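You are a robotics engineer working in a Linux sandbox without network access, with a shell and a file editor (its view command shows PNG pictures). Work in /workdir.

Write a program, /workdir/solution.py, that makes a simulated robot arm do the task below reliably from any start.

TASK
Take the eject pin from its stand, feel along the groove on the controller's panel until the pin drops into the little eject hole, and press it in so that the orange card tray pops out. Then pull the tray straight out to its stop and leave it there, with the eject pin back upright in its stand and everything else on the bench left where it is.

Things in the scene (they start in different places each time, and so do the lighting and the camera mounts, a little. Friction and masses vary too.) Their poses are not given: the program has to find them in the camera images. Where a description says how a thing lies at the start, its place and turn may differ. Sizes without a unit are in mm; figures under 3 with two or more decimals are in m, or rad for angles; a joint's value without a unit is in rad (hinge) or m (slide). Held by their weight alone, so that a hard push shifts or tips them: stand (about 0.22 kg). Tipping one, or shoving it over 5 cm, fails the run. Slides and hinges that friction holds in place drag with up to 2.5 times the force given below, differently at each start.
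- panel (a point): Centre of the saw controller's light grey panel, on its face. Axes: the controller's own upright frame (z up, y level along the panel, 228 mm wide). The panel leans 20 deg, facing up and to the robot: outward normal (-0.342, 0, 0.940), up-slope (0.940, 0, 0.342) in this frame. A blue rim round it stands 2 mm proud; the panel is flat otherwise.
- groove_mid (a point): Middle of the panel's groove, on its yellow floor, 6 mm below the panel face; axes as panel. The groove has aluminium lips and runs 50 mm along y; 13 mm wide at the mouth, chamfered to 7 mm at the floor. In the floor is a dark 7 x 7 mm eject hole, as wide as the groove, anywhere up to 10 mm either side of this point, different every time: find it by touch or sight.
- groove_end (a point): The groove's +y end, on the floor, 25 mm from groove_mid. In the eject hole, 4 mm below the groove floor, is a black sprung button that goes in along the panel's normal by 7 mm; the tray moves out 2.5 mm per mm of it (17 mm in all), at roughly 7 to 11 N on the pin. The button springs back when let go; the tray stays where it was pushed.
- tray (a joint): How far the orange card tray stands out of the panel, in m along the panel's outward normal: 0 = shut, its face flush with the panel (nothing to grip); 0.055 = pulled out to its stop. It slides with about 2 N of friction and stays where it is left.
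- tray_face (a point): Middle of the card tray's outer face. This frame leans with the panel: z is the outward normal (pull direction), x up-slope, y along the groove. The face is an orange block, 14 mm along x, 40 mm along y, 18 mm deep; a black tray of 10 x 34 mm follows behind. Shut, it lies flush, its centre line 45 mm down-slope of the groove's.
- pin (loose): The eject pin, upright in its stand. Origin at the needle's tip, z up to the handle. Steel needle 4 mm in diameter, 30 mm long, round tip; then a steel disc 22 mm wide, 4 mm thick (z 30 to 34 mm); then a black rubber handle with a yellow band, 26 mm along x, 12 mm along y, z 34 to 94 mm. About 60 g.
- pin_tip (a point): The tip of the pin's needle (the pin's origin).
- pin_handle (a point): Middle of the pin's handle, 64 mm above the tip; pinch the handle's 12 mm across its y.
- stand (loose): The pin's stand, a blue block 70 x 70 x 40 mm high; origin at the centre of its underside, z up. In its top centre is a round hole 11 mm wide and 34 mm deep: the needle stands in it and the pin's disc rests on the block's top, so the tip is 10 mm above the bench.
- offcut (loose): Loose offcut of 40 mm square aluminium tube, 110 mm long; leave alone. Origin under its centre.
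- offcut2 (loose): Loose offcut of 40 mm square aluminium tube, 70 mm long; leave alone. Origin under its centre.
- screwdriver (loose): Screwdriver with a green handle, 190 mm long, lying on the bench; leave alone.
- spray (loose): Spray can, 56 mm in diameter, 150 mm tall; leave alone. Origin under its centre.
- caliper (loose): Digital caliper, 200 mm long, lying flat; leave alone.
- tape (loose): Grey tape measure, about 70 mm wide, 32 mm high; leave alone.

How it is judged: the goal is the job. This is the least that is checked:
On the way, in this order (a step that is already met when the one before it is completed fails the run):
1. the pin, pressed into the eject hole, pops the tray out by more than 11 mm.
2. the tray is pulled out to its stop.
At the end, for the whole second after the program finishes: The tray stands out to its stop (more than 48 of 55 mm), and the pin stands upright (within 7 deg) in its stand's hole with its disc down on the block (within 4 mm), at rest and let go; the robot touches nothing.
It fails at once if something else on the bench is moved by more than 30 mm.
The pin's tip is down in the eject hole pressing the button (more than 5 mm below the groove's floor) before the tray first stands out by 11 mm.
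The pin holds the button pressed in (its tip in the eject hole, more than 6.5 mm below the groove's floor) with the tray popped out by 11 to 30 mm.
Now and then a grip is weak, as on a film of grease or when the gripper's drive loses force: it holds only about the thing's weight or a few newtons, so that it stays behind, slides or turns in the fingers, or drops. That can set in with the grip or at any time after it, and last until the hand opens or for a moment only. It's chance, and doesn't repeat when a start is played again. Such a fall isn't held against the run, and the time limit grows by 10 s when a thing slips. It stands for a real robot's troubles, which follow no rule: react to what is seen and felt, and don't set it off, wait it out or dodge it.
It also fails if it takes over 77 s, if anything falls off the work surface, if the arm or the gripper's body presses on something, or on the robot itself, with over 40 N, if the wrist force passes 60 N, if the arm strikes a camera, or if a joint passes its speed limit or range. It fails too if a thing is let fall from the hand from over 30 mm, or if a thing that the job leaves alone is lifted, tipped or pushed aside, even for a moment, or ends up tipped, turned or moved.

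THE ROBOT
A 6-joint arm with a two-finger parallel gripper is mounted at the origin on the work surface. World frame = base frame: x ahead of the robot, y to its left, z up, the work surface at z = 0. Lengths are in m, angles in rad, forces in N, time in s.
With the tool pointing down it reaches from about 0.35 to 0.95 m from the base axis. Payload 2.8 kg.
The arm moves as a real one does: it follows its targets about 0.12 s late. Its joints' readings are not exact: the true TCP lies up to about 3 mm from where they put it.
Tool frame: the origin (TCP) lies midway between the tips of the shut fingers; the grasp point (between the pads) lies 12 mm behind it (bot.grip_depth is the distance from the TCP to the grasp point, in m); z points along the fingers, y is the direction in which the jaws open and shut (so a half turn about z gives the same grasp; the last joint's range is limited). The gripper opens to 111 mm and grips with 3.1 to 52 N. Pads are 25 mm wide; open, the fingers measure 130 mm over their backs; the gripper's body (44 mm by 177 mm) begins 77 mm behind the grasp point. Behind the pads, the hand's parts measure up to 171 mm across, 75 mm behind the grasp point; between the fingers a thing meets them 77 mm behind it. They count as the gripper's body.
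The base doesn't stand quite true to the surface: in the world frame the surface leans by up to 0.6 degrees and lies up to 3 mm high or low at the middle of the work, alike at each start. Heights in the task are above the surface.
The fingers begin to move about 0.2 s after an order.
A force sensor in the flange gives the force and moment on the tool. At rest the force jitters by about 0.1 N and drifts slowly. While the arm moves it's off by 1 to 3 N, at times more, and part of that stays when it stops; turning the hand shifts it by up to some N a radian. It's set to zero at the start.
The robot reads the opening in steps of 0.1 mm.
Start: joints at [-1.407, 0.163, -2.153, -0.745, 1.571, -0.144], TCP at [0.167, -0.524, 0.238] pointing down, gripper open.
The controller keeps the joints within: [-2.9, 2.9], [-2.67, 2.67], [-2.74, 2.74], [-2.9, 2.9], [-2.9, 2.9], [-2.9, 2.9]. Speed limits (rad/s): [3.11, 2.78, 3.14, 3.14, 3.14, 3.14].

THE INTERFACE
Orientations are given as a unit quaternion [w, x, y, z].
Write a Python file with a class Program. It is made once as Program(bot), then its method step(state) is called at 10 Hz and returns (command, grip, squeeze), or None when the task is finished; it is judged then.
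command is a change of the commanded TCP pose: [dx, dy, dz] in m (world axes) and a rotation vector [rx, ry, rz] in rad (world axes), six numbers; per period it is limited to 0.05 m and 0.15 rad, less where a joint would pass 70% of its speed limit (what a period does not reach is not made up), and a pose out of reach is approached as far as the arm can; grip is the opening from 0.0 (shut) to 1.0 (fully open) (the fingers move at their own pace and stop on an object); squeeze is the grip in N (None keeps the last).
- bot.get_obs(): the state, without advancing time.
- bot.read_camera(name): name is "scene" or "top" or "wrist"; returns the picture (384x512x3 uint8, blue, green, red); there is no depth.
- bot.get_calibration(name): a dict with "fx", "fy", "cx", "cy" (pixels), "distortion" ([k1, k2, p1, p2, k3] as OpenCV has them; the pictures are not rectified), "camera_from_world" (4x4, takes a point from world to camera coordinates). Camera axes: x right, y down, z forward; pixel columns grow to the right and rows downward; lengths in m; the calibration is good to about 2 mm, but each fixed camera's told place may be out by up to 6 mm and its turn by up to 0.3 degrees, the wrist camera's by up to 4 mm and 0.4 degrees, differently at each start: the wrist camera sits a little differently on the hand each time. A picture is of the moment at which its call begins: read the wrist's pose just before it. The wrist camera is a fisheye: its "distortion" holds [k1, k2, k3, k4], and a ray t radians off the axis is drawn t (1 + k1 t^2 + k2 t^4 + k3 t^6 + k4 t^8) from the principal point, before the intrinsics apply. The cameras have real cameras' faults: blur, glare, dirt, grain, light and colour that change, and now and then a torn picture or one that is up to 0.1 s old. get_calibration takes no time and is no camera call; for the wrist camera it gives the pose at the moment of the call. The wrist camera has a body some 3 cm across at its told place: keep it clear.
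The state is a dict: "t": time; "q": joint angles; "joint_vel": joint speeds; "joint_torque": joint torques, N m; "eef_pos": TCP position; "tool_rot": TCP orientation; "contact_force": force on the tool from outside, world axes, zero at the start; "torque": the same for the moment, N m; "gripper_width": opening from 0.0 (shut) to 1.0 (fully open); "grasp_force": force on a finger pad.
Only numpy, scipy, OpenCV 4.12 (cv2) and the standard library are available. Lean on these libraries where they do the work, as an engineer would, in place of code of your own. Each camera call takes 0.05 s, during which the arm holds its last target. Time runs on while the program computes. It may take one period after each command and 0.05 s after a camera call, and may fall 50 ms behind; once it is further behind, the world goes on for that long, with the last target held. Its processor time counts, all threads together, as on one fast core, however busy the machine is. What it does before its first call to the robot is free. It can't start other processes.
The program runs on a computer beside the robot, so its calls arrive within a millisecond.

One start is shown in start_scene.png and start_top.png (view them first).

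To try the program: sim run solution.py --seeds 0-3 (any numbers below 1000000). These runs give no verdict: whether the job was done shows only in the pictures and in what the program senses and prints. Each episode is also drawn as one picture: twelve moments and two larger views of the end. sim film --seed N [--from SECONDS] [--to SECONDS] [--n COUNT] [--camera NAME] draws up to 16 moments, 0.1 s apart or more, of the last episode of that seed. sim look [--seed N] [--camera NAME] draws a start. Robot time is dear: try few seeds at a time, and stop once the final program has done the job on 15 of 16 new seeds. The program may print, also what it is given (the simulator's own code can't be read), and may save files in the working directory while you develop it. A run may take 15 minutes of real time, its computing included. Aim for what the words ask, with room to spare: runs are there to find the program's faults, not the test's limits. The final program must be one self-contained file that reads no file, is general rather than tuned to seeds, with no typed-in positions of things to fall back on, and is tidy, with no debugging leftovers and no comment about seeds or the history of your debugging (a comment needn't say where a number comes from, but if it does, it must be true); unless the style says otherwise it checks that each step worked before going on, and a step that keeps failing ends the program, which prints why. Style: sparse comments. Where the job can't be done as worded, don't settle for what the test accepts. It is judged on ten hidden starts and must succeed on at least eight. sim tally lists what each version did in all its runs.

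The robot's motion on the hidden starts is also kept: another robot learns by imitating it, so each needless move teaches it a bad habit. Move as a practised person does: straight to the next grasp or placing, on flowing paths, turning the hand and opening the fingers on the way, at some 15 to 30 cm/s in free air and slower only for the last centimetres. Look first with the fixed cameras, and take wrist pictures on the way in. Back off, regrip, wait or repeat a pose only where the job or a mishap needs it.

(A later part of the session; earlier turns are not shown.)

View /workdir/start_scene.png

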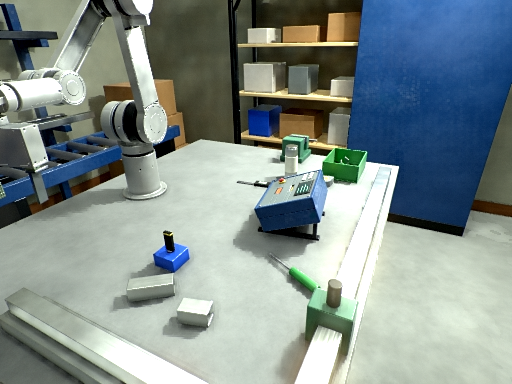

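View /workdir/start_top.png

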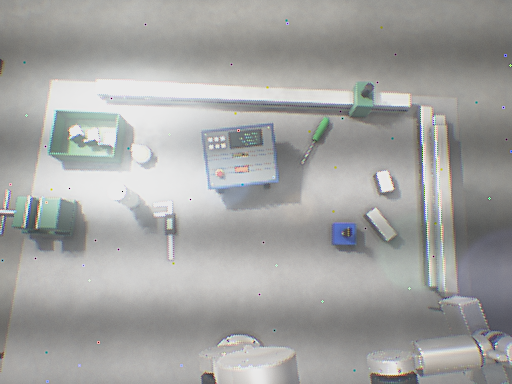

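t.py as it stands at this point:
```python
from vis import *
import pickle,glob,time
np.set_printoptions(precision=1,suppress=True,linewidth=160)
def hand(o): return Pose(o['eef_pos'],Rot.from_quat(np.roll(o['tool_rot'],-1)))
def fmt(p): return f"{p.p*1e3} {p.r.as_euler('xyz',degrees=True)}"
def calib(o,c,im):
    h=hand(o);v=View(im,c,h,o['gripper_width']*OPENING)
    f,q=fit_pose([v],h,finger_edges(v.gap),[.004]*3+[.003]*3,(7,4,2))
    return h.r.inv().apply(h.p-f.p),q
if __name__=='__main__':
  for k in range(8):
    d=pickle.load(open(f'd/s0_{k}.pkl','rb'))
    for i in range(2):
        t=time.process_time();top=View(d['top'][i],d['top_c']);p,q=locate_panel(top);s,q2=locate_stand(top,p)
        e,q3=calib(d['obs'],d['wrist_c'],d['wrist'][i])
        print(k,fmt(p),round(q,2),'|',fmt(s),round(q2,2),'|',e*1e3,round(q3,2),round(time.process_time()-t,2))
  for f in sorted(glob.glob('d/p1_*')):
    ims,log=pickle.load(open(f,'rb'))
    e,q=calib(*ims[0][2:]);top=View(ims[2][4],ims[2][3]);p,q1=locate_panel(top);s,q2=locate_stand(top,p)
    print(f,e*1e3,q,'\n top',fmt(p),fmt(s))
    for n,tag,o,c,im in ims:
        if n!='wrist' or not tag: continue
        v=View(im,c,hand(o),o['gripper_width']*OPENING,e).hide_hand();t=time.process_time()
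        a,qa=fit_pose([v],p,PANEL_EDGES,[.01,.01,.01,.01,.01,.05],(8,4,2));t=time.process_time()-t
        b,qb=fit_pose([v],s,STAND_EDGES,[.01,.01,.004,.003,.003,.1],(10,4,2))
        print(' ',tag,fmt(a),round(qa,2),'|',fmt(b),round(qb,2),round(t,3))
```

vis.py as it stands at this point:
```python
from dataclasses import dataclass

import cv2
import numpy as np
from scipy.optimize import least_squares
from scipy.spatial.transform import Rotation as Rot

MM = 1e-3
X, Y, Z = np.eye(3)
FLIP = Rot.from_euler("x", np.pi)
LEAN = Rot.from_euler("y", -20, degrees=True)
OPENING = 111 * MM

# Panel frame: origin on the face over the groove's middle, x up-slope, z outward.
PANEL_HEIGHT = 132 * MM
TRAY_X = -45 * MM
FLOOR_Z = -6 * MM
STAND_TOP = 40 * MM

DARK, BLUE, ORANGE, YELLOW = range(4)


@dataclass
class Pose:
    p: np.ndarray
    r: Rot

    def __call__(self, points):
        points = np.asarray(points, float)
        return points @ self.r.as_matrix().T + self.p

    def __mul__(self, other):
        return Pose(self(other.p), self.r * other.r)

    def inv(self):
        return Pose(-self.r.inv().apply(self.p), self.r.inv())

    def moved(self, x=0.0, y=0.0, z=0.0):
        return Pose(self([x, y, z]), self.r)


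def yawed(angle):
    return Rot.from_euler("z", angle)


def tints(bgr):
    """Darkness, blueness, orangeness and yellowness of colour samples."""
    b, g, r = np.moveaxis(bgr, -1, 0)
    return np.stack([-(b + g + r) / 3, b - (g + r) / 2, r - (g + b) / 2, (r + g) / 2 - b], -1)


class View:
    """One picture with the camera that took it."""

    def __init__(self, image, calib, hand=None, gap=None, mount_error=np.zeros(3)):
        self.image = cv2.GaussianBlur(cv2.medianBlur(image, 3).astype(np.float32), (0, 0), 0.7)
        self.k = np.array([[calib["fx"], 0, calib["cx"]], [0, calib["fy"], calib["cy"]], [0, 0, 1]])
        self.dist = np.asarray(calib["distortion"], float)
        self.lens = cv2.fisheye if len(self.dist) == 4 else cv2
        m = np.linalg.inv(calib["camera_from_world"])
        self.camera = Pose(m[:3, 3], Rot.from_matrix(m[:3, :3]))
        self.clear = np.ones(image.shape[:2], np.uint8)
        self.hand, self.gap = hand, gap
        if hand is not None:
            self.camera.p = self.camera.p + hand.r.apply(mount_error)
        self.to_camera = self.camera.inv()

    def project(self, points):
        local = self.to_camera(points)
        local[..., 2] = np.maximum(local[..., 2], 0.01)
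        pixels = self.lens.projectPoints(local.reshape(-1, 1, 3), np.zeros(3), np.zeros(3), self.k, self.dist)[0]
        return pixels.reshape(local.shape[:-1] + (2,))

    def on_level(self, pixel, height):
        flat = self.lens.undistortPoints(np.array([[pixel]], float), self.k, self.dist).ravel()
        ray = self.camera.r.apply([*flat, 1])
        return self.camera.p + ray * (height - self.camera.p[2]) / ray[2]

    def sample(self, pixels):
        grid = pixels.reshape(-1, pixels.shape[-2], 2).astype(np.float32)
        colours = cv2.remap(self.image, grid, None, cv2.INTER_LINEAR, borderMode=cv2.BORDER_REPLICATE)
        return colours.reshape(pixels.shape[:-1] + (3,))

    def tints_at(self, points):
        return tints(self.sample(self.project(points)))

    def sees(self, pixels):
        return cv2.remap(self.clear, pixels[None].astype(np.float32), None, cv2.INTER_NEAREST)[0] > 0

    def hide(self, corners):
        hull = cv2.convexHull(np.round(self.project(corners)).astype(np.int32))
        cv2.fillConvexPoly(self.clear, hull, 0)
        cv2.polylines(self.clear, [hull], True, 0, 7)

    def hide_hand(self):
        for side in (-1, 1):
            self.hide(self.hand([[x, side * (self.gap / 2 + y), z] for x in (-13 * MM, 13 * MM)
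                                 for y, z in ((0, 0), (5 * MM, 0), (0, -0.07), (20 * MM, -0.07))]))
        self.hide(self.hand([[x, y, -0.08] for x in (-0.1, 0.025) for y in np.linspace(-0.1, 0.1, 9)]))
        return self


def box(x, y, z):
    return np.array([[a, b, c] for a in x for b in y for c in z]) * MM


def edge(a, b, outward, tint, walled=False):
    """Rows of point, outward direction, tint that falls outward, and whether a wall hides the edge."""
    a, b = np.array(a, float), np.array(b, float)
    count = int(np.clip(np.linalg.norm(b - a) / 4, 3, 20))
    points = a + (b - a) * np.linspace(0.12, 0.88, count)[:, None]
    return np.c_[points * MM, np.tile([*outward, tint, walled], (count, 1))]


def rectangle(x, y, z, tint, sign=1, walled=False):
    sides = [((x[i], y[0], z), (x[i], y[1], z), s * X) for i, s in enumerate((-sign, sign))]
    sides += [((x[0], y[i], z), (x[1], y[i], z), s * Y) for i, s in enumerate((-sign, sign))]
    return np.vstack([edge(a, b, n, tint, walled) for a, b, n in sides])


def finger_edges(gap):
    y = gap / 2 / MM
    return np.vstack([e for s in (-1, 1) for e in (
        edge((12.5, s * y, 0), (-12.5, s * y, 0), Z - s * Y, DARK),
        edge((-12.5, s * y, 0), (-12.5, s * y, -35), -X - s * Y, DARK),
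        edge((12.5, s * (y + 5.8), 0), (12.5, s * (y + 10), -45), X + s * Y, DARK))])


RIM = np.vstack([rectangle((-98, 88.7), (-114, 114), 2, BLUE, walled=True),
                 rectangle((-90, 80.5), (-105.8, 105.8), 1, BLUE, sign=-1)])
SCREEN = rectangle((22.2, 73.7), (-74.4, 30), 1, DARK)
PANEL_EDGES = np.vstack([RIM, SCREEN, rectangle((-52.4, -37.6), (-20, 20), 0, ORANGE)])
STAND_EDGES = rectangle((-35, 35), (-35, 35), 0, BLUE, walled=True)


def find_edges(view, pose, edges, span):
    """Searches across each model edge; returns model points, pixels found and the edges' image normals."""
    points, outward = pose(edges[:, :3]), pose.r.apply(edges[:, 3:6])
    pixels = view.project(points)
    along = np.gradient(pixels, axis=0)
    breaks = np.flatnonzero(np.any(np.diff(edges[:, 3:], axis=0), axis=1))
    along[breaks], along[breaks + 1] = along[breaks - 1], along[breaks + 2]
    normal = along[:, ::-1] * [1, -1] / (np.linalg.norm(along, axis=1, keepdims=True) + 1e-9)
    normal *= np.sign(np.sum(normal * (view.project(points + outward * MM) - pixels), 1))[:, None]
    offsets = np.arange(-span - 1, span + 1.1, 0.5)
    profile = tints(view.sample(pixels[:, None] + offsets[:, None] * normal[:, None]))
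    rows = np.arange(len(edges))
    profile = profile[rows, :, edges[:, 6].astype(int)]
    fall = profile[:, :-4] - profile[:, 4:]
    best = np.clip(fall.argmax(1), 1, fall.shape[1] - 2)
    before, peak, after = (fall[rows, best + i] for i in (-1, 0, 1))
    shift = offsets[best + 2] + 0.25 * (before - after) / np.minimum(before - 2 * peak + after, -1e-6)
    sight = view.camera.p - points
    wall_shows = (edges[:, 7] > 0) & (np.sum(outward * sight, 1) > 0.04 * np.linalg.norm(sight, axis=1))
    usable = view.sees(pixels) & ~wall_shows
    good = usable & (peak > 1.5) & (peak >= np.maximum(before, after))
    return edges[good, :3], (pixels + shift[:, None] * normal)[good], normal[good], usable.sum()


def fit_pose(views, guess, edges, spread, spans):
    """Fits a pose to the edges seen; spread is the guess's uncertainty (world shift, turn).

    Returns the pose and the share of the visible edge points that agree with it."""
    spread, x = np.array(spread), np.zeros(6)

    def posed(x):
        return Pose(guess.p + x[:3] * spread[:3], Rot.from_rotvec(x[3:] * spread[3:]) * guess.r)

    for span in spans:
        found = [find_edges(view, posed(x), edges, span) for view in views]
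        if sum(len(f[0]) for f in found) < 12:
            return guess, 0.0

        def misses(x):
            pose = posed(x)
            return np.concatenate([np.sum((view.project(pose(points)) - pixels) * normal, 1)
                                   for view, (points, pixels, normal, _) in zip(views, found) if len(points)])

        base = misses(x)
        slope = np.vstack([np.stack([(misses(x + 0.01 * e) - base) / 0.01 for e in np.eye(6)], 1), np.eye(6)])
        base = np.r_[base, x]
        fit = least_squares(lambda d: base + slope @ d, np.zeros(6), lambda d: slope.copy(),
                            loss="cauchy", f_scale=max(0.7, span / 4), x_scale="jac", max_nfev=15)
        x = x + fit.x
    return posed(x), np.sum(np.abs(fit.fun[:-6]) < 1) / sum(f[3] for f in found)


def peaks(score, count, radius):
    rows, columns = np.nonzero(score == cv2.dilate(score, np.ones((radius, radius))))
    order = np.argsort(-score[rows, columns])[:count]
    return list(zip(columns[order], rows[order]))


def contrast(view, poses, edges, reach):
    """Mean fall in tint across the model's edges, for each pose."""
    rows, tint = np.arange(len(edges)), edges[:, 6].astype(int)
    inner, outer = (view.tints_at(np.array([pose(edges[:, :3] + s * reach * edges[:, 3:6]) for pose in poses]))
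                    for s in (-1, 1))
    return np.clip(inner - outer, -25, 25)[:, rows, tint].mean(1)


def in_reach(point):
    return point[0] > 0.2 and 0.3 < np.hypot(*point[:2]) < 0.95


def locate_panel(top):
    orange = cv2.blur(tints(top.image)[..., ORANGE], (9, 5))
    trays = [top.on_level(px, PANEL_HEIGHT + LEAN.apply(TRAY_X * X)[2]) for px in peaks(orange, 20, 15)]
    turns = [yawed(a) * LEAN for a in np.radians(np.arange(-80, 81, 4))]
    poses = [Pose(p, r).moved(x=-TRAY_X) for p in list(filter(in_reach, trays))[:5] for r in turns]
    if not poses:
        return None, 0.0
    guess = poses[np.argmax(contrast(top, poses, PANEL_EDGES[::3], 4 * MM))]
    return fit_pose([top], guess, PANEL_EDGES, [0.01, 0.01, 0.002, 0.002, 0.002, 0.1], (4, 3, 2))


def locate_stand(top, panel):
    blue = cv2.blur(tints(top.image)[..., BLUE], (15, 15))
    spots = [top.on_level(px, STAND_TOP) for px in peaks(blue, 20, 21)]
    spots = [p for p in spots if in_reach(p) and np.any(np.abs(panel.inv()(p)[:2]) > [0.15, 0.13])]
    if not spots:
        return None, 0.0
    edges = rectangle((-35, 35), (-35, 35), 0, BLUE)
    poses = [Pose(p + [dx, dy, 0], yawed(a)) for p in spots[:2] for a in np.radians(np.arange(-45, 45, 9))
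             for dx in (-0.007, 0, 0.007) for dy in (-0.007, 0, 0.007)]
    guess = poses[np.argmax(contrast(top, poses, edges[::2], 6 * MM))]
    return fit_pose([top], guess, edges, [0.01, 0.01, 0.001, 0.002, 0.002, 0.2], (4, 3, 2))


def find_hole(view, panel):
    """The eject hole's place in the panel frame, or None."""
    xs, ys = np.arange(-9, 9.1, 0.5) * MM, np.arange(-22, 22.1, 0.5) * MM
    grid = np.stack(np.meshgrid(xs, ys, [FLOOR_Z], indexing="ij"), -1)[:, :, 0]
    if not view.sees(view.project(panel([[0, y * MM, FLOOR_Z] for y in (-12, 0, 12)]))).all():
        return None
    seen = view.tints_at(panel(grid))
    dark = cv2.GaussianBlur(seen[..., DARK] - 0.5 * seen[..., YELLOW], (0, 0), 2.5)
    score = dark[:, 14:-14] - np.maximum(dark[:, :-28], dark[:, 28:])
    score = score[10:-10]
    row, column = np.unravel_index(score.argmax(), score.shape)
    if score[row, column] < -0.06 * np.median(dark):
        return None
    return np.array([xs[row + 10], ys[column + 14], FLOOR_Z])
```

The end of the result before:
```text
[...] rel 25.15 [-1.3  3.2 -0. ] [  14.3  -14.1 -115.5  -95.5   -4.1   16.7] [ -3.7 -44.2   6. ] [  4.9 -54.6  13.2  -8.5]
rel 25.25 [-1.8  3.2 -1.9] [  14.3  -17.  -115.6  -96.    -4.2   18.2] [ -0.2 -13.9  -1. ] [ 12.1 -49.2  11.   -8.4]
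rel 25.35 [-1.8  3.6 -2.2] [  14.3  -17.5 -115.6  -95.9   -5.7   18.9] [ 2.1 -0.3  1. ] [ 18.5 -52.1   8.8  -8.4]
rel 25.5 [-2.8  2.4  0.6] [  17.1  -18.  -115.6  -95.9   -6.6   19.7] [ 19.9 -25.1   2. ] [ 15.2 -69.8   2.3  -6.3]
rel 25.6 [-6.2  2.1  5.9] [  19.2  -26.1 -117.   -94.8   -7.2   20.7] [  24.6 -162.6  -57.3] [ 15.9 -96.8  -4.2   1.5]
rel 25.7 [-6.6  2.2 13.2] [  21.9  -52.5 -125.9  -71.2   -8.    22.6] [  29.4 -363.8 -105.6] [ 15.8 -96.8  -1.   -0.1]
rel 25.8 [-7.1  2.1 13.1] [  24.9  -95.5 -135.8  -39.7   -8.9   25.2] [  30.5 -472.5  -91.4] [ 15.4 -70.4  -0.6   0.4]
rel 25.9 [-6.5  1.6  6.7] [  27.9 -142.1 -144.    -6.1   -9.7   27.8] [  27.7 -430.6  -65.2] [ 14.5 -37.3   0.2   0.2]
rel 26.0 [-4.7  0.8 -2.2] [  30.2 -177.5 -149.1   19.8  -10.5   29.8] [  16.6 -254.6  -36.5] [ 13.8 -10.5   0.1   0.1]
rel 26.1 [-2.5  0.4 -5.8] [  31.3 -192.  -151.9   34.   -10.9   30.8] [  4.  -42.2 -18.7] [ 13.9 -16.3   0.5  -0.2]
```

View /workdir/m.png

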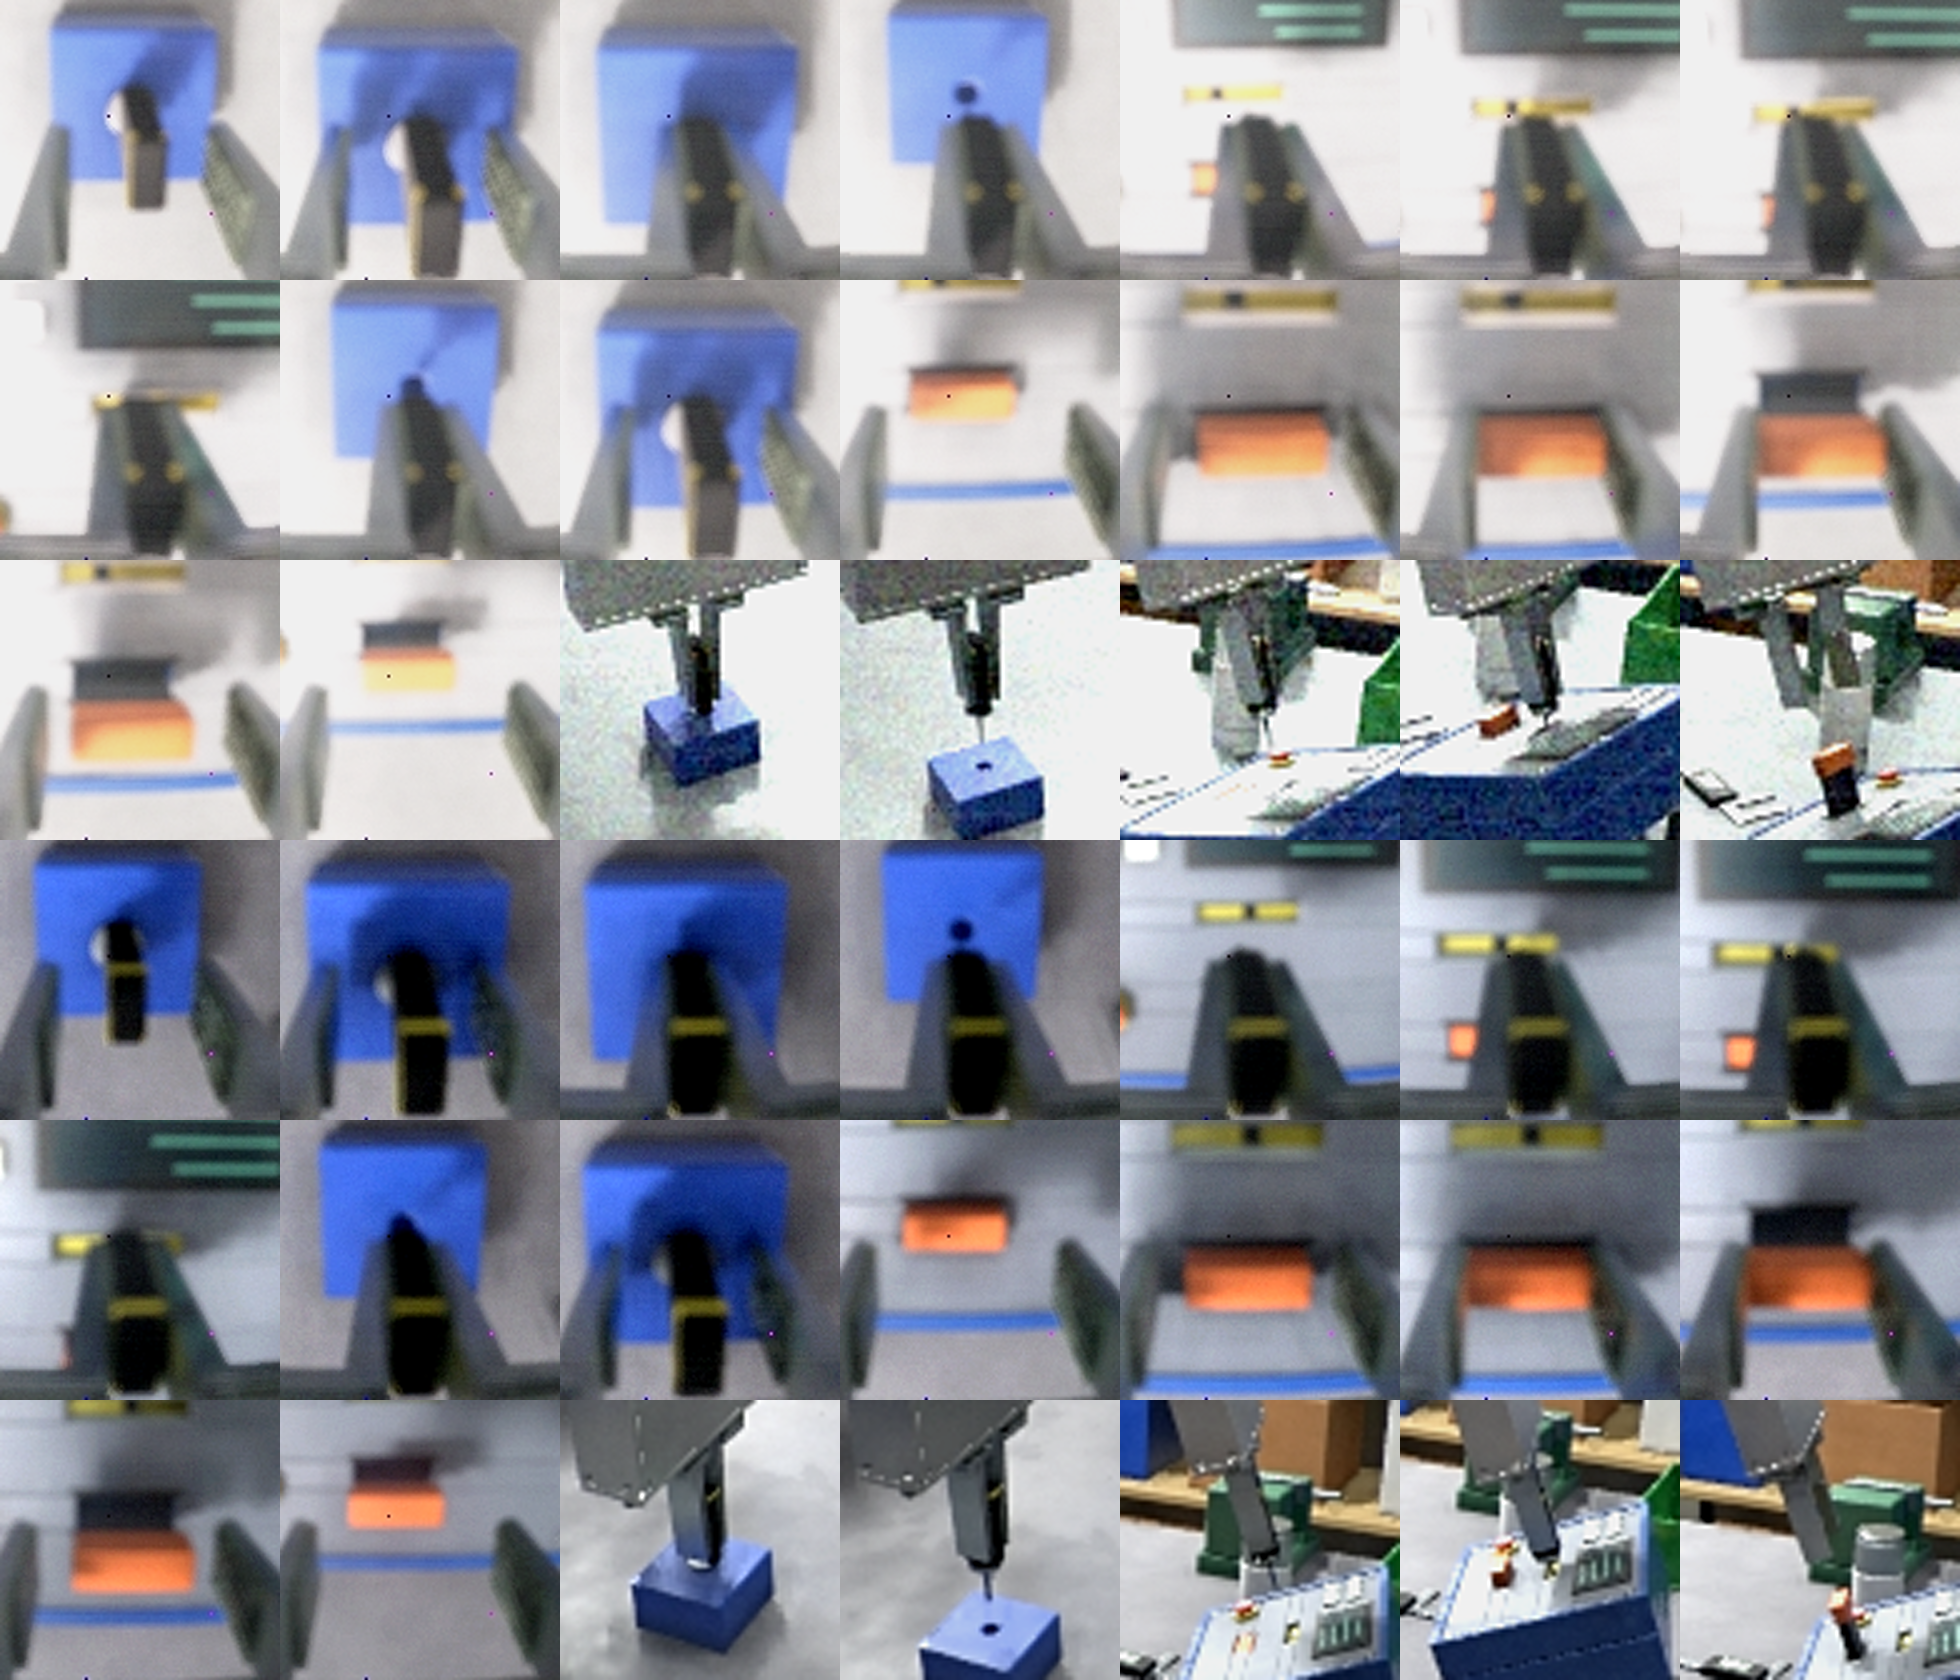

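```bash
cd /workdir; cat > t3.py <<'E'
from t import *
HANDLE=box((-13,13),(-6,6),(34,94))
def outline_match(view,pin,tint=BLUE):
    px=view.project(pin(HANDLE));c=view.project(pin([[0,0,.06]]))[0];r=np.abs(view.project(pin([[.027,0,.06]]))[0]-c).max()
    g=c+np.stack(np.meshgrid(*[np.linspace(-r,r,40)]*2),-1)
    m=np.zeros((40,40),np.float32);cv2.fillConvexPoly(m,cv2.convexHull(np.round((px-c+r)/(2*r)*39).astype(np.int32)),1)
    return np.corrcoef(cv2.GaussianBlur(m,(0,0),2).ravel(),-tints(view.sample(g))[...,tint].ravel())[0,1]
for k in range(8):
    d=pickle.load(open(f'd/s0_{k}.pkl','rb'))
    top=View(d['top'][0],d['top_c']);p,q=locate_panel(top);s,q2=locate_stand(top,p)
    print([round(outline_match(top,Pose(s([0,0,-.03]),s.r*yawed(a))),2) for a in (0,np.pi/2)])
for f in sorted(glob.glob('d/p2_*')):
    ims,log,err,pn,st=pickle.load(open(f,'rb'));pn=Pose(*pn);st=Pose(*st)
    for n,tag,o,c,im in ims:
        if n=='wrist' and tag in('close','lift','p','press'):
            h=hand(o);v=View(im,c,h,0,err)
            z=np.arange(-70,30,2.)*MM
            t=v.tints_at(h(np.stack([np.stack([0*z+.013,0*z+y*MM,z],-1) for y in (-5,-2,0,2,5)]))).mean(0)
            print(tag,'Y',t[:,3].round().astype(int),'\n  D',-t[:,0].round().astype(int))
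E
python3 t3.py
```

```text
[np.float64(0.9), np.float64(0.73)]
[np.float64(0.86), np.float64(0.84)]
[np.float64(0.9), np.float64(0.78)]
[np.float64(0.89), np.float64(0.77)]
[np.float64(0.88), np.float64(0.79)]
[np.float64(0.9), np.float64(0.76)]
[np.float64(0.88), np.float64(0.7)]
[np.float64(0.89), np.float64(0.7)]
close Y [  4   3   3   3   2   2   2   2   3   7  13  15  13   8   4   1   0  -1  -1   0   0  -1  -1  -3  -3  -3  -3  -3  -3  -3  -3  -4  -7 -10 -15 -20 -28 -36 -43
 -50 -55 -58 -61 -64 -66 -68 -70 -72 -75 -77] 
  D [ 92  88  84  79  76  75  75  76  76  78  84  88  87  82  76  73  72  72  72  73  73  73  73  73  74  74  74  73  73  73  72  71  71  71  73  76  81  86  91
  96  99 103 106 108 111 114 116 118 120 122]
lift Y [  3   3   3   2   1   2   2   2   3   7  13  15  14   9   5   1   0   0   0   0   0   0  -1   0   0   0   0  -1  -2  -3  -4  -7 -12 -18 -26 -38 -53 -69 -82
 -90 -95 -96 -96 -94 -90 -86 -82 -79 -77 -76] 
  D [ 92  86  83  80  76  75  75  75  75  77  82  84  84  80  75  71  71  71  71  71  71  72  73  74  73  72  72  73  73  74  75  77  79  83  88  98 114 132 150
 163 170 172 169 161 152 142 135 131 129 130]
p Y [ 2  1  1  1  0  0  0  0  3 11 16 17 16 11  6  3  2  1  1  1  0  0  0  0  0  1  0  0  0  0  0  0  0 -1 -1 -1  0  1  2  3  4  5  8 14 26 41 58 71 77 79] 
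  D [ 64  62  59  59  62  63  65  68  73  81  89  93  93  89  84  81  81  82  83  84  84  85  85  84  85  85  86  87  87  88  90  94  99 106 116 133 159 189 217
 237 248 252 252 250 245 240 234 230 228 228]
p Y [ 2  2  2  2  2  1  1  2  5 12 19 19 16 11  6  3  1  1  1  1  1  1  1  1  1  1  0  0  1  2  2  2  3  6 12 21 34 50 65 78 85 86 82 72 59 45 32 21 14  8] 
  D [ 60  57  56  56  56  59  60  62  68  76  84  87  85  81  76  74  73  73  74  76  76  76  77  78  79  79  79  79  80  82  84  87  90  94 100 109 121 134 148
 160 169 175 181 188 195 201 207 212 216 219]
press Y [ 1  0  1  1  1  1 -1  0  4 11 18 20 18 13  7  3  1  0  0  1  1  2  2  2  1  1  1  1  1  1  1  1  3  5  8 11 13 13 11  9  7  4  2  1  1  1  1  1  2  2] 
  D [ 57  56  56  54  56  59  61  64  68  76  85  88  87  83  77  74  74  74  75  76  77  78  79  79  79  80  81  82  82  82  82  81  81  84  93 108 126 141 151
 157 161 163 164 168 174 180 186 190 192 193]
close Y [  1   1   1   1   0   0   0   0   1   8  19  24  23  17   8   2   0   0  -1  -1  -1   0   0  -1  -1  -1  -1  -1  -1  -1  -1  -2  -2  -2  -3  -6 -10 -14 -19
 -24 -28 -31 -33 -35 -36 -37 -38 -39 -39 -40] 
  D [ 2  2  1  1  1  1  0  0  1  7 19 24 24 19  9  3  2  1  1  2  1  1  1  2  2  2  2  2  2  2  1  1  1  1  1  2  4  6  9 13 15 17 19 21 22 23 24 25 27 28]
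lift Y [  1   1   1   1   1   0   0   0   1   8  17  20  20  16   8   2   0   0   0   0   0   0   0   0   0   0  -1  -1  -1  -1  -1  -2  -3  -4  -7 -11 -17 -24 -31
 -37 -40 -42 -43 -42 -41 -39 -37 -35 -34 -34] 
  D [ 2  1  1  1  1  0  0  0  1  6 15 19 19 15  7  2  1  1  1  1  1  1  1  1  1  1  1  1  1  1  2  2  2  3  4  7 11 17 23 29 33 35 35 33 30 26 24 22 21 21]
p Y [ 1  1  1  1  0  0  0  0  3 11 18 21 20 15  8  1 -1 -2 -2 -2 -2 -2 -2 -2 -2 -2 -2 -2 -2 -2 -2 -2 -2 -3 -3 -3 -4 -4 -5 -6 -7 -7 -8 -8 -8 -8 -8 -8 -7 -6] 
  D [ 2  2  2  1  1  1  1  2  6 17 26 30 29 24 16 10  8  8  8  9  9  9  9  9 10 10 10 10 10 10 10 11 12 14 16 21 27 36 46 57 65 71 75 77 78 78 78 78 78 77]
p Y [ 0  0 -1 -1 -1 -1 -1  0  3 10 18 21 21 15  8  2 -1 -2 -2 -2 -2 -1 -1 -1 -1 -2 -2 -2 -2 -2 -3 -3 -3 -2  0  3  8 16 23 30 35 37 37 35 30 23 16 10  4  0] 
  D [ 3  3  3  3  4  3  3  4  8 18 28 31 30 25 17 11 10 10 10 10 10 11 11 11 11 12 12 12 13 13 13 13 14 14 15 18 23 31 40 49 57 62 65 66 65 63 62 61 62 64]
press Y [ 1  1  1  0  0  0 -1  0  3 11 19 22 22 16  8  2 -1 -2 -2 -2 -2 -2 -2 -2 -2 -2 -2 -2 -2 -2 -2 -2 -2 -2 -2 -2 -2 -3 -3 -4 -4 -4 -4 -5 -5 -5 -5 -5 -5 -5] 
  D [ 3  2  2  2  2  2  2  3  7 17 28 31 31 26 17 10  8  8  9  9  9 10 10 10 11 11 11 11 11 11 11 10 11 12 13 15 18 21 25 28 31 33 35 37 38 39 40 41 42 42]
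```

```bash
cd /workdir; cat > body.py <<'E'


class Failure(Exception):
    pass


class Slipped(Exception):
    pass


def retry(attempt, times, why):
    for _ in range(times):
        if (yield from attempt()):
            return
    raise Failure(why)


def median_pose(poses):
    turns = [(pose.r * poses[0].r.inv()).as_rotvec() for pose in poses]
    return Pose(np.median([pose.p for pose in poses], 0), Rot.from_rotvec(np.median(turns, 0)) * poses[0].r)


def give(force, slack, gain, most):
    """The step that yields to whatever of a force exceeds the slack."""
    return np.clip(gain * (force - np.clip(force, -slack, slack)), -most, most)


def facing(frame, x=0.0, y=0.0, z=0.0):
    return Pose(frame([x, y, z]), frame.r * FLIP)


class Program:
    def __init__(self, bot):
        self.bot = bot
        self.gap, self.squeeze = OPENING, PIN_SQUEEZE
        self.mount_error = np.zeros(3)
        self.target = None
        self.script = self.run()

    def step(self, state):
        self.state, self.hand = state, hand_pose(state)
        self.target = self.target or self.hand
        try:
            target = next(self.script)
        except StopIteration:
            return None
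        except Failure as why:
            print(f"Stopped: {why}")
            return None
        command = np.r_[target.p - self.target.p, (target.r * self.target.r.inv()).as_rotvec()]
        self.target = target
        return command, self.gap / OPENING, self.squeeze

    def run(self):
        self.survey()
        yield from self.take_pin()
        yield from self.eject()
        yield from self.return_pin()
        yield from retry(self.pull_tray, 4, "the tray would not come out to its stop")

    # Senses

    @property
    def width(self):
        return self.state["gripper_width"] * OPENING

    def force(self, frame):
        return frame.r.inv().apply(self.state["contact_force"])

    def look(self, name="wrist"):
        state, calib = self.bot.get_obs(), self.bot.get_calibration(name)
        image = self.bot.read_camera(name)
        if name != "wrist":
            return View(image, calib)
        return View(image, calib, hand_pose(state), state["gripper_width"] * OPENING, self.mount_error)

    def survey(self):
        for _ in range(4):
            top = self.look("top")
            self.panel, quality = locate_panel(top)
            if quality > 0.6:
                self.stand, quality = locate_stand(top, self.panel)
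                if quality > 0.5:
                    break
        else:
            raise Failure("the top camera does not show the controller and the stand")
        self.stand = along_handle(top, self.stand)
        for _ in range(3):
            view = self.look()
            fingers, quality = fit_pose([view], view.hand, finger_edges(view.gap), [0.004] * 3 + [0.003] * 3, (7, 4, 2))
            if quality > 0.7:
                self.mount_error = view.hand.r.inv().apply(view.hand.p - fingers.p)
                return
        raise Failure("the wrist camera does not show the fingers")

    def sight_stand(self, view, sightings):
        spread = [0.01, 0.01, 0.003, 0.001, 0.001, 0.1]
        pose, quality = fit_pose([view.hide_hand()], self.stand, STAND_EDGES, spread, (10, 4, 2))
        self.note("stand", pose, quality)
        if quality > 0.7:
            sightings.append(pose)
            self.stand = median_pose(sightings)

    def sight_panel(self, view, sightings):
        spread = [0.01, 0.01, 0.006, 0.004, 0.004, 0.05]
        pose, quality = fit_pose([view.hide_hand()], self.panel, PANEL_EDGES, spread, (8, 4, 2))
        self.note("panel", pose, quality)
        if quality < 0.6:
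            return None
        sightings.append(pose)
        self.panel = median_pose(sightings[-5:])
        return pose

    def check_pin(self, view=None):
        if self.width < 8 * MM:
            raise Failure("pin lost")
        if view:
            band = find_band(view)
            self.note("band", band, self.band)

    def note(self, *a):
        pass

    # Motion

    def travel(self, stops, aim=None, watch=None):
        """Follows a path, drifting its end onto aim() as watch(distance left) learns more."""
        poses = plan(self.target, stops)
        goal, drift = poses[-1], np.zeros(6)
        left = np.r_[np.cumsum(np.linalg.norm(np.diff([pose.p for pose in poses], axis=0), axis=1)[::-1])[::-1], 0]
        for i in range(len(poses) + 15):
            wanted = aim() if aim else goal
            error = np.r_[wanted.p - goal.p, TURN_LEVER * (wanted.r * goal.r.inv()).as_rotvec()] - drift
            if i >= len(poses) and np.abs(error).max() < 0.5 * MM:
                return
            drift += np.clip(0.5 * error, -4 * MM, 4 * MM)
            pose = poses[min(i, len(poses) - 1)]
            yield Pose(pose.p + drift[:3], Rot.from_rotvec(drift[3:] / TURN_LEVER) * pose.r)
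            if watch and i < len(poses):
                watch(i, left[i])

    def nudge(self, frame, x=0.0, y=0.0, z=0.0):
        return Pose(self.target.p + frame.r.apply([x, y, z]), self.target.r)

    def grip(self, squeeze):
        self.gap, self.squeeze = 0.0, squeeze
        for _ in range(12):
            yield self.target
            if self.state["grasp_force"] > 0.5 * squeeze or self.width < 3 * MM:
                return

    def release(self, gap):
        held, self.gap = self.width, gap
        for _ in range(10):
            yield self.target
            if self.width > held + 4 * MM:
                return

    def holding(self, frame, x=0.0, y=0.0, z=0.0):
        """The hand pose that stands the held pin's tip on a point of the frame."""
        return frame.moved(x, y, z) * self.pin_in_hand.inv()

    # The job

    def take_pin(self):
        self.phase = "take"
        sightings = []

        def watch(i, left):
            if 0.05 < left < 0.19 and i % 2:
                self.sight_stand(self.look(), sightings)

        def grasp():
            return facing(self.stand, z=GRIP_HEIGHT)

        self.gap = 38 * MM
        yield from self.travel([(facing(self.stand, x=-0.02, z=0.135), 0.3, 0.05),
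                                (facing(self.stand, z=0.07), 0.15, 0.02), (grasp(), 0.12, 0)], grasp, watch)
        if not sightings:
            raise Failure("stand not seen")
        yield from self.grip(PIN_SQUEEZE)
        view = self.look()
        self.band = find_band(view)
        seated = view.hand.inv()(self.stand([0, 0, -NEEDLE]))
        self.pin_in_hand = Pose(seated * [1, 0, 1], FLIP)
        self.note("grasp", seated, self.width, self.band)

    def eject(self):
        self.phase = "carry"
        sightings, holes = [], []

        def watch(i, left):
            self.check_pin()
            if i % 2 and (0.02 < left < 0.15 or i == 3) or i % 6 == 3:
                view = self.look()
                self.check_pin(view)
                seen = 0.02 < left < 0.15 and self.sight_panel(view, sightings)
                hole = find_hole(view, seen) if seen else None
                if hole is not None:
                    holes.append(hole[1])
                    self.note("hole", hole)

        def hole_y():
            return np.median(holes) if holes else -6 * MM

        def hover():
            return self.holding(self.panel, y=hole_y() - 10.5 * MM, z=1 * MM)

        up = self.holding(self.stand, z=CARRY_HEIGHT - STAND_TOP)
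        over = self.holding(self.panel, y=-0.025, z=0.07)
        yield from self.travel([(up, 0.25, 0.1), (over, 0.3, 0.05), (hover(), 0.1, 0, )], hover, watch)
        panel = self.panel

        def tip():
            return panel.inv()((self.hand * self.pin_in_hand).p)

        self.phase = "land"
        readings = []
        while True:
            yield self.nudge(panel, y=0.2 * MM, z=-0.8 * MM)
            readings.append(self.force(panel))
            zero = np.median(readings[:-1][-6:] or readings, 0)
            if len(readings) > 2 and (readings[-1] - zero)[2] > 2.5:
                break
            if tip()[2] < FLOOR_Z - 10 * MM:
                raise Failure("no floor")
        self.phase = "slide"
        floor = []
        for i in range(60):
            force = self.force(panel) - zero
            floor.append(tip()[2])
            if i > 1 and force[2] < 1.5 and tip()[1] > hole_y() - 6 * MM:
                break
            yield self.nudge(panel, x=give(force[0], 2, 0.05 * MM, 0.5 * MM), y=0.9 * MM,
                             z=give(force[2] - 6, 1.5, 0.04 * MM, 0.3 * MM))
        else:
            raise Failure("no hole")
        floor = np.min(floor[-4:])
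        self.phase = "press"
        self.note("drop", tip(), hole_y(), floor)
        loads = []
        for i in range(50):
            force = self.force(panel) - zero
            depth = floor - tip()[2]
            loads.append(force[2])
            if force[2] > 26 or depth > 10 * MM and force[2] > max(9, np.median(loads[-6:-1]) + 2.5):
                break
            yield self.nudge(panel, x=give(force[0], 2, 0.05 * MM, 0.5 * MM), y=give(force[1], 2, 0.05 * MM, 0.5 * MM),
                             z=-(1.2 if depth < 7.5 * MM else 0.5) * MM)
        self.note("pressed", depth, force)
        self.check_pin(self.look())

    def return_pin(self):
        self.phase = "back"

        def watch(i, left):
            self.check_pin()
            if i % 6 == 3:
                self.check_pin(self.look())

        out = self.target.moved(z=-0.085)
        over = self.holding(self.stand, z=CARRY_HEIGHT - STAND_TOP)
        yield from self.travel([(out, 0.2, 0.05), (over, 0.3, 0.1), (self.holding(self.stand, z=0.04), 0.25, 0.01),
                                (self.holding(self.stand, z=7 * MM), 0.1, 0)], watch=watch)
        self.phase = "put"
        stand = self.stand
        readings = []
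        for i in range(60):
            readings.append(self.force(stand))
            force = readings[-1] - np.median(readings[-6:], 0)
            height = stand.inv()((self.hand * self.pin_in_hand).p)[2]
            if force[2] > 3:
                break
            aimed = stand.inv()((self.target * self.pin_in_hand).p)[2]
            speed = 2 * MM if aimed > -4 * MM else np.clip(0.5 * (aimed + NEEDLE), 0.6 * MM, 6 * MM)
            yield self.nudge(stand, z=-speed)
        self.note("put", height, force)
        self.target_back = None
        yield from self.release(TRAY_GAP)

    def pull_tray(self):
        self.phase = "totray"
        sightings, heights = [], []

        def watch(i, left):
            if 0.03 < left < 0.13 and i % 2:
                view = self.look()
                seen = self.sight_panel(view, sightings)
                if seen:
                    heights.append(find_tray(view, seen))
                    self.note("tray", heights[-1])

        def grasp():
            return facing(self.panel, TRAY_X, z=4.5 * MM)

        up = facing(self.stand, z=CARRY_HEIGHT - STAND_TOP + 0.01)
        yield from self.travel([(up, 0.25, 0.075), (facing(self.panel, TRAY_X, z=0.1), 0.3, 0.06),
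                                (grasp(), 0.12, 0)], grasp, watch)
        panel = self.panel
        self.phase = "grip"
        zero = self.force(panel)
        yield from self.grip(TRAY_SQUEEZE)
        start = panel.inv()(self.hand.p)[2]
        self.phase = "pull"
        loads = []
        for i in range(60):
            force = self.force(panel) - zero
            drawn = panel.inv()(self.hand.p)[2] - start
            loads.append(-force[2])
            if drawn > 30 * MM and loads[-1] > np.median(loads) + 4:
                break
            aimed = panel.inv()(self.target.p)[2] - start
            speed = np.clip(0.4 * (39 * MM - aimed), 0.6 * MM, min(1.5 * (i + 1), 5) * MM)
            yield self.nudge(panel, *give(force[:2], 2, 0.07 * MM, 1.5 * MM), speed)
        self.note("pulled", drawn, force)
        self.phase = "rel"
        yield from self.release(TRAY_GAP)
        self.note("tray", find_tray(self.look(), panel))
        yield from self.travel([(facing(self.panel, TRAY_X, z=0.085), 0.15, 0)])
        view = self.look()
        self.note("tray", find_tray(view, self.sight_panel(view, []) or panel))
        return True
E
python3 - <<'E'
s=open('vis.py').read()
s=s.replace("STAND_TOP = 40 * MM\n","""STAND_TOP = 40 * MM
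NEEDLE = 30 * MM

GRIP_HEIGHT = 9 * MM
CARRY_HEIGHT = 190 * MM
TRAY_GAP = 60 * MM
PIN_SQUEEZE = 40.0
TRAY_SQUEEZE = 16.0
""")
s=s.replace("def yawed(angle):",'''def hand_pose(state):
    return Pose(np.array(state["eef_pos"]), Rot.from_quat(np.roll(state["tool_rot"], -1)))


def yawed(angle):''')
s=s.replace("""    if not view.sees(view.project(panel([[0, y * MM, FLOOR_Z] for y in (-12, 0, 12)]))).all():
        return None
""","")
s+='''

def along_handle(top, stand):
    """Turns the stand's frame by quarters until its x lies along the pin's handle."""
    centre = top.project(stand([[0, 0, 0.03]]))[0]
    radius = np.abs(top.project(stand([[0.027, 0, 0.03]]))[0] - centre).max()
    grid = centre + np.stack(np.meshgrid(*[np.linspace(-radius, radius, 40)] * 2), -1)
    seen = -tints(top.sample(grid))[..., BLUE]

    def match(pose):
        corners = (top.project(pose(box((-13, 13), (-6, 6), (4, 64)))) - centre + radius) * 19.5 / radius
        mask = cv2.fillConvexPoly(np.zeros((40, 40), np.float32), cv2.convexHull(np.round(corners).astype(np.int32)), 1)
        ahead = pose.r.apply(X)[0]
        return np.corrcoef(cv2.GaussianBlur(mask, (0, 0), 2).ravel(), seen.ravel())[0, 1] + 0.15 * ahead

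    return max((Pose(stand.p, stand.r * yawed(a)) for a in (-np.pi / 2, 0, np.pi / 2)), key=match)


def find_band(view):
    z = np.arange(-70, -5, 0.25) * MM
    grid = np.stack(np.meshgrid([13 * MM], np.array([-5, -2, 0, 2, 5]) * MM, z, indexing="ij"), -1)[0]
    yellow = view.tints_at(view.hand(grid))[..., YELLOW].mean(0)
    ridge = yellow[24:-24] - (yellow[:-48] + yellow[48:]) / 2
    return z[24 + ridge.argmax()], ridge.max()


def find_tray(view, panel):
    """How far the tray stands out, from the outline of its orange block."""
    heights = np.arange(-4, 62) * MM
    rear = edge((-52.4, -20, 0), (-52.4, 20, 0), -X, ORANGE)
    front = edge((-37.6, -20, 0), (-37.6, 20, 0), X, ORANGE)
    score = (contrast(view, [panel.moved(z=h) for h in heights], rear, 1.5 * MM, 255) +
             contrast(view, [panel.moved(z=max(h - 18 * MM, 0)) for h in heights], front, 1.5 * MM, 255))
    return heights[score.argmax()]
'''
s=s.replace("def contrast(view, poses, edges, reach):","def contrast(view, poses, edges, reach, cap=25):").replace("-25, 25)[:, rows","-cap, cap)[:, rows")
open('vis.py','w').write(s)
E
cat > dev.py <<'E'


import pickle, time, traceback
_P = Program
def _f(a):
    if isinstance(a, Pose): return f"{np.round(a.p*1e3,1)} {np.round(a.r.as_euler('xyz',degrees=True),1)}"
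    if isinstance(a, (float, np.floating)): return f"{a:.4f}"
    if isinstance(a, np.ndarray): return str(np.round(a, 4))
    if isinstance(a, tuple): return '('+' '.join(map(_f,a))+')'
    return str(a)
class _Bot:
    def __init__(s, bot, p): s.b, s.p = bot, p
    def __getattr__(s, n): return getattr(s.b, n)
    def read_camera(s, n):
        o, c = s.b.get_obs(), s.b.get_calibration(n); im = s.b.read_camera(n)
        s.p.ims.append((n, getattr(s.p, 'phase', ''), o, c, im)); return im
class Program(_P):
    def __init__(s, bot):
        s.ims, s.log, s.notes = [], [], []
        super().__init__(_Bot(bot, s))
    def note(s, *a): s.notes.append(f"{s.state['t']:.2f} " + ' '.join(map(_f, a)))
    def step(s, st):
        t = s.target
        try: r = super().step(st)
        except Exception: print(traceback.format_exc()); r = None
        g = lambda n: (lambda p: p and (p.p, p.r))(getattr(s, n, None))
        s.log.append((getattr(s, 'phase', ''), st, (t or s.hand).p, g('panel'), g('stand'), g('pin_in_hand')))
        if r is None:
            k = f"{int(s.log[0][4][0][0]*200)}_{int(-s.log[0][4][0][1]*200)}_{int(s.log[0][3][0][0]*200)}"
            pickle.dump((s.ims, s.log, s.notes, s.mount_error), open(f'/workdir/d/r_{k}.pkl', 'wb')); print('log', k)
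        return r
E
cat > l.py <<'E'
from t import *
import sys
ims,log,notes,err=pickle.load(open(f'd/r_{sys.argv[1]}.pkl','rb'));print('err',err*1e3)
ph=sys.argv[2].split(',') if len(sys.argv)>2 else []
out=[(float(n.split()[0]),'   # '+n) for n in notes];last=None
for tag,o,c,pn,st,pih in log:
    if tag in ph or ph==['all']:
        fr=Pose(*(st if tag in('take','put','back') else pn));F=fr.r.inv().apply(o['contact_force'])
        if tag!=last and tag not in('slide','press','pull','rel') or last not in ph+[tag]: b=F
        off=0 if pih is None or tag in('pull','grip','rel','totray') else hand(o).r.apply(pih[0])
        out.append((o['t']-.001,f"{tag} {o['t']:.2f} {fr.inv()(c+off)*1e3} {fr.inv()(o['eef_pos']+off)*1e3} F{F-b} {o['gripper_width']*111:.1f} {o['grasp_force']:.1f}"))
    last=tag
for _,l in sorted(out,key=lambda x:x[0]): print(l)
E
cat vis.py mot.py body.py dev.py > run.py; sim run run.py --seeds 2-5
```

```text
seed 2: ran (20.5 s)
  peaks (forces smoothed over 0.04 s; joint_speed as a share of its limit): {'wrist_N': 34.65, 'joint_speed': 0.29}
  printed:
    log 94_51_111
seed 3: ran (19.65 s)
  peaks (forces smoothed over 0.04 s; joint_speed as a share of its limit): {'wrist_N': 34.79, 'joint_speed': 0.35}
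  printed:
    log 90_46_118
seed 4: ran (20.25 s)
  peaks (forces smoothed over 0.04 s; joint_speed as a share of its limit): {'wrist_N': 33.88, 'joint_speed': 0.28}
  printed:
    log 111_37_135
seed 5: ran (19.9 s)
  peaks (forces smoothed over 0.04 s; joint_speed as a share of its limit): {'wrist_N': 36.7, 'joint_speed': 0.31}
  printed:
    log 88_45_139
seed 2 drawn, picture: /workdir/pics/film_18_2.png
seed 3 drawn, picture: /workdir/pics/film_18_3.png
seed 4 drawn, picture: /workdir/pics/film_18_4.png
seed 5 drawn, picture: /workdir/pics/film_18_5.png
4 run
```

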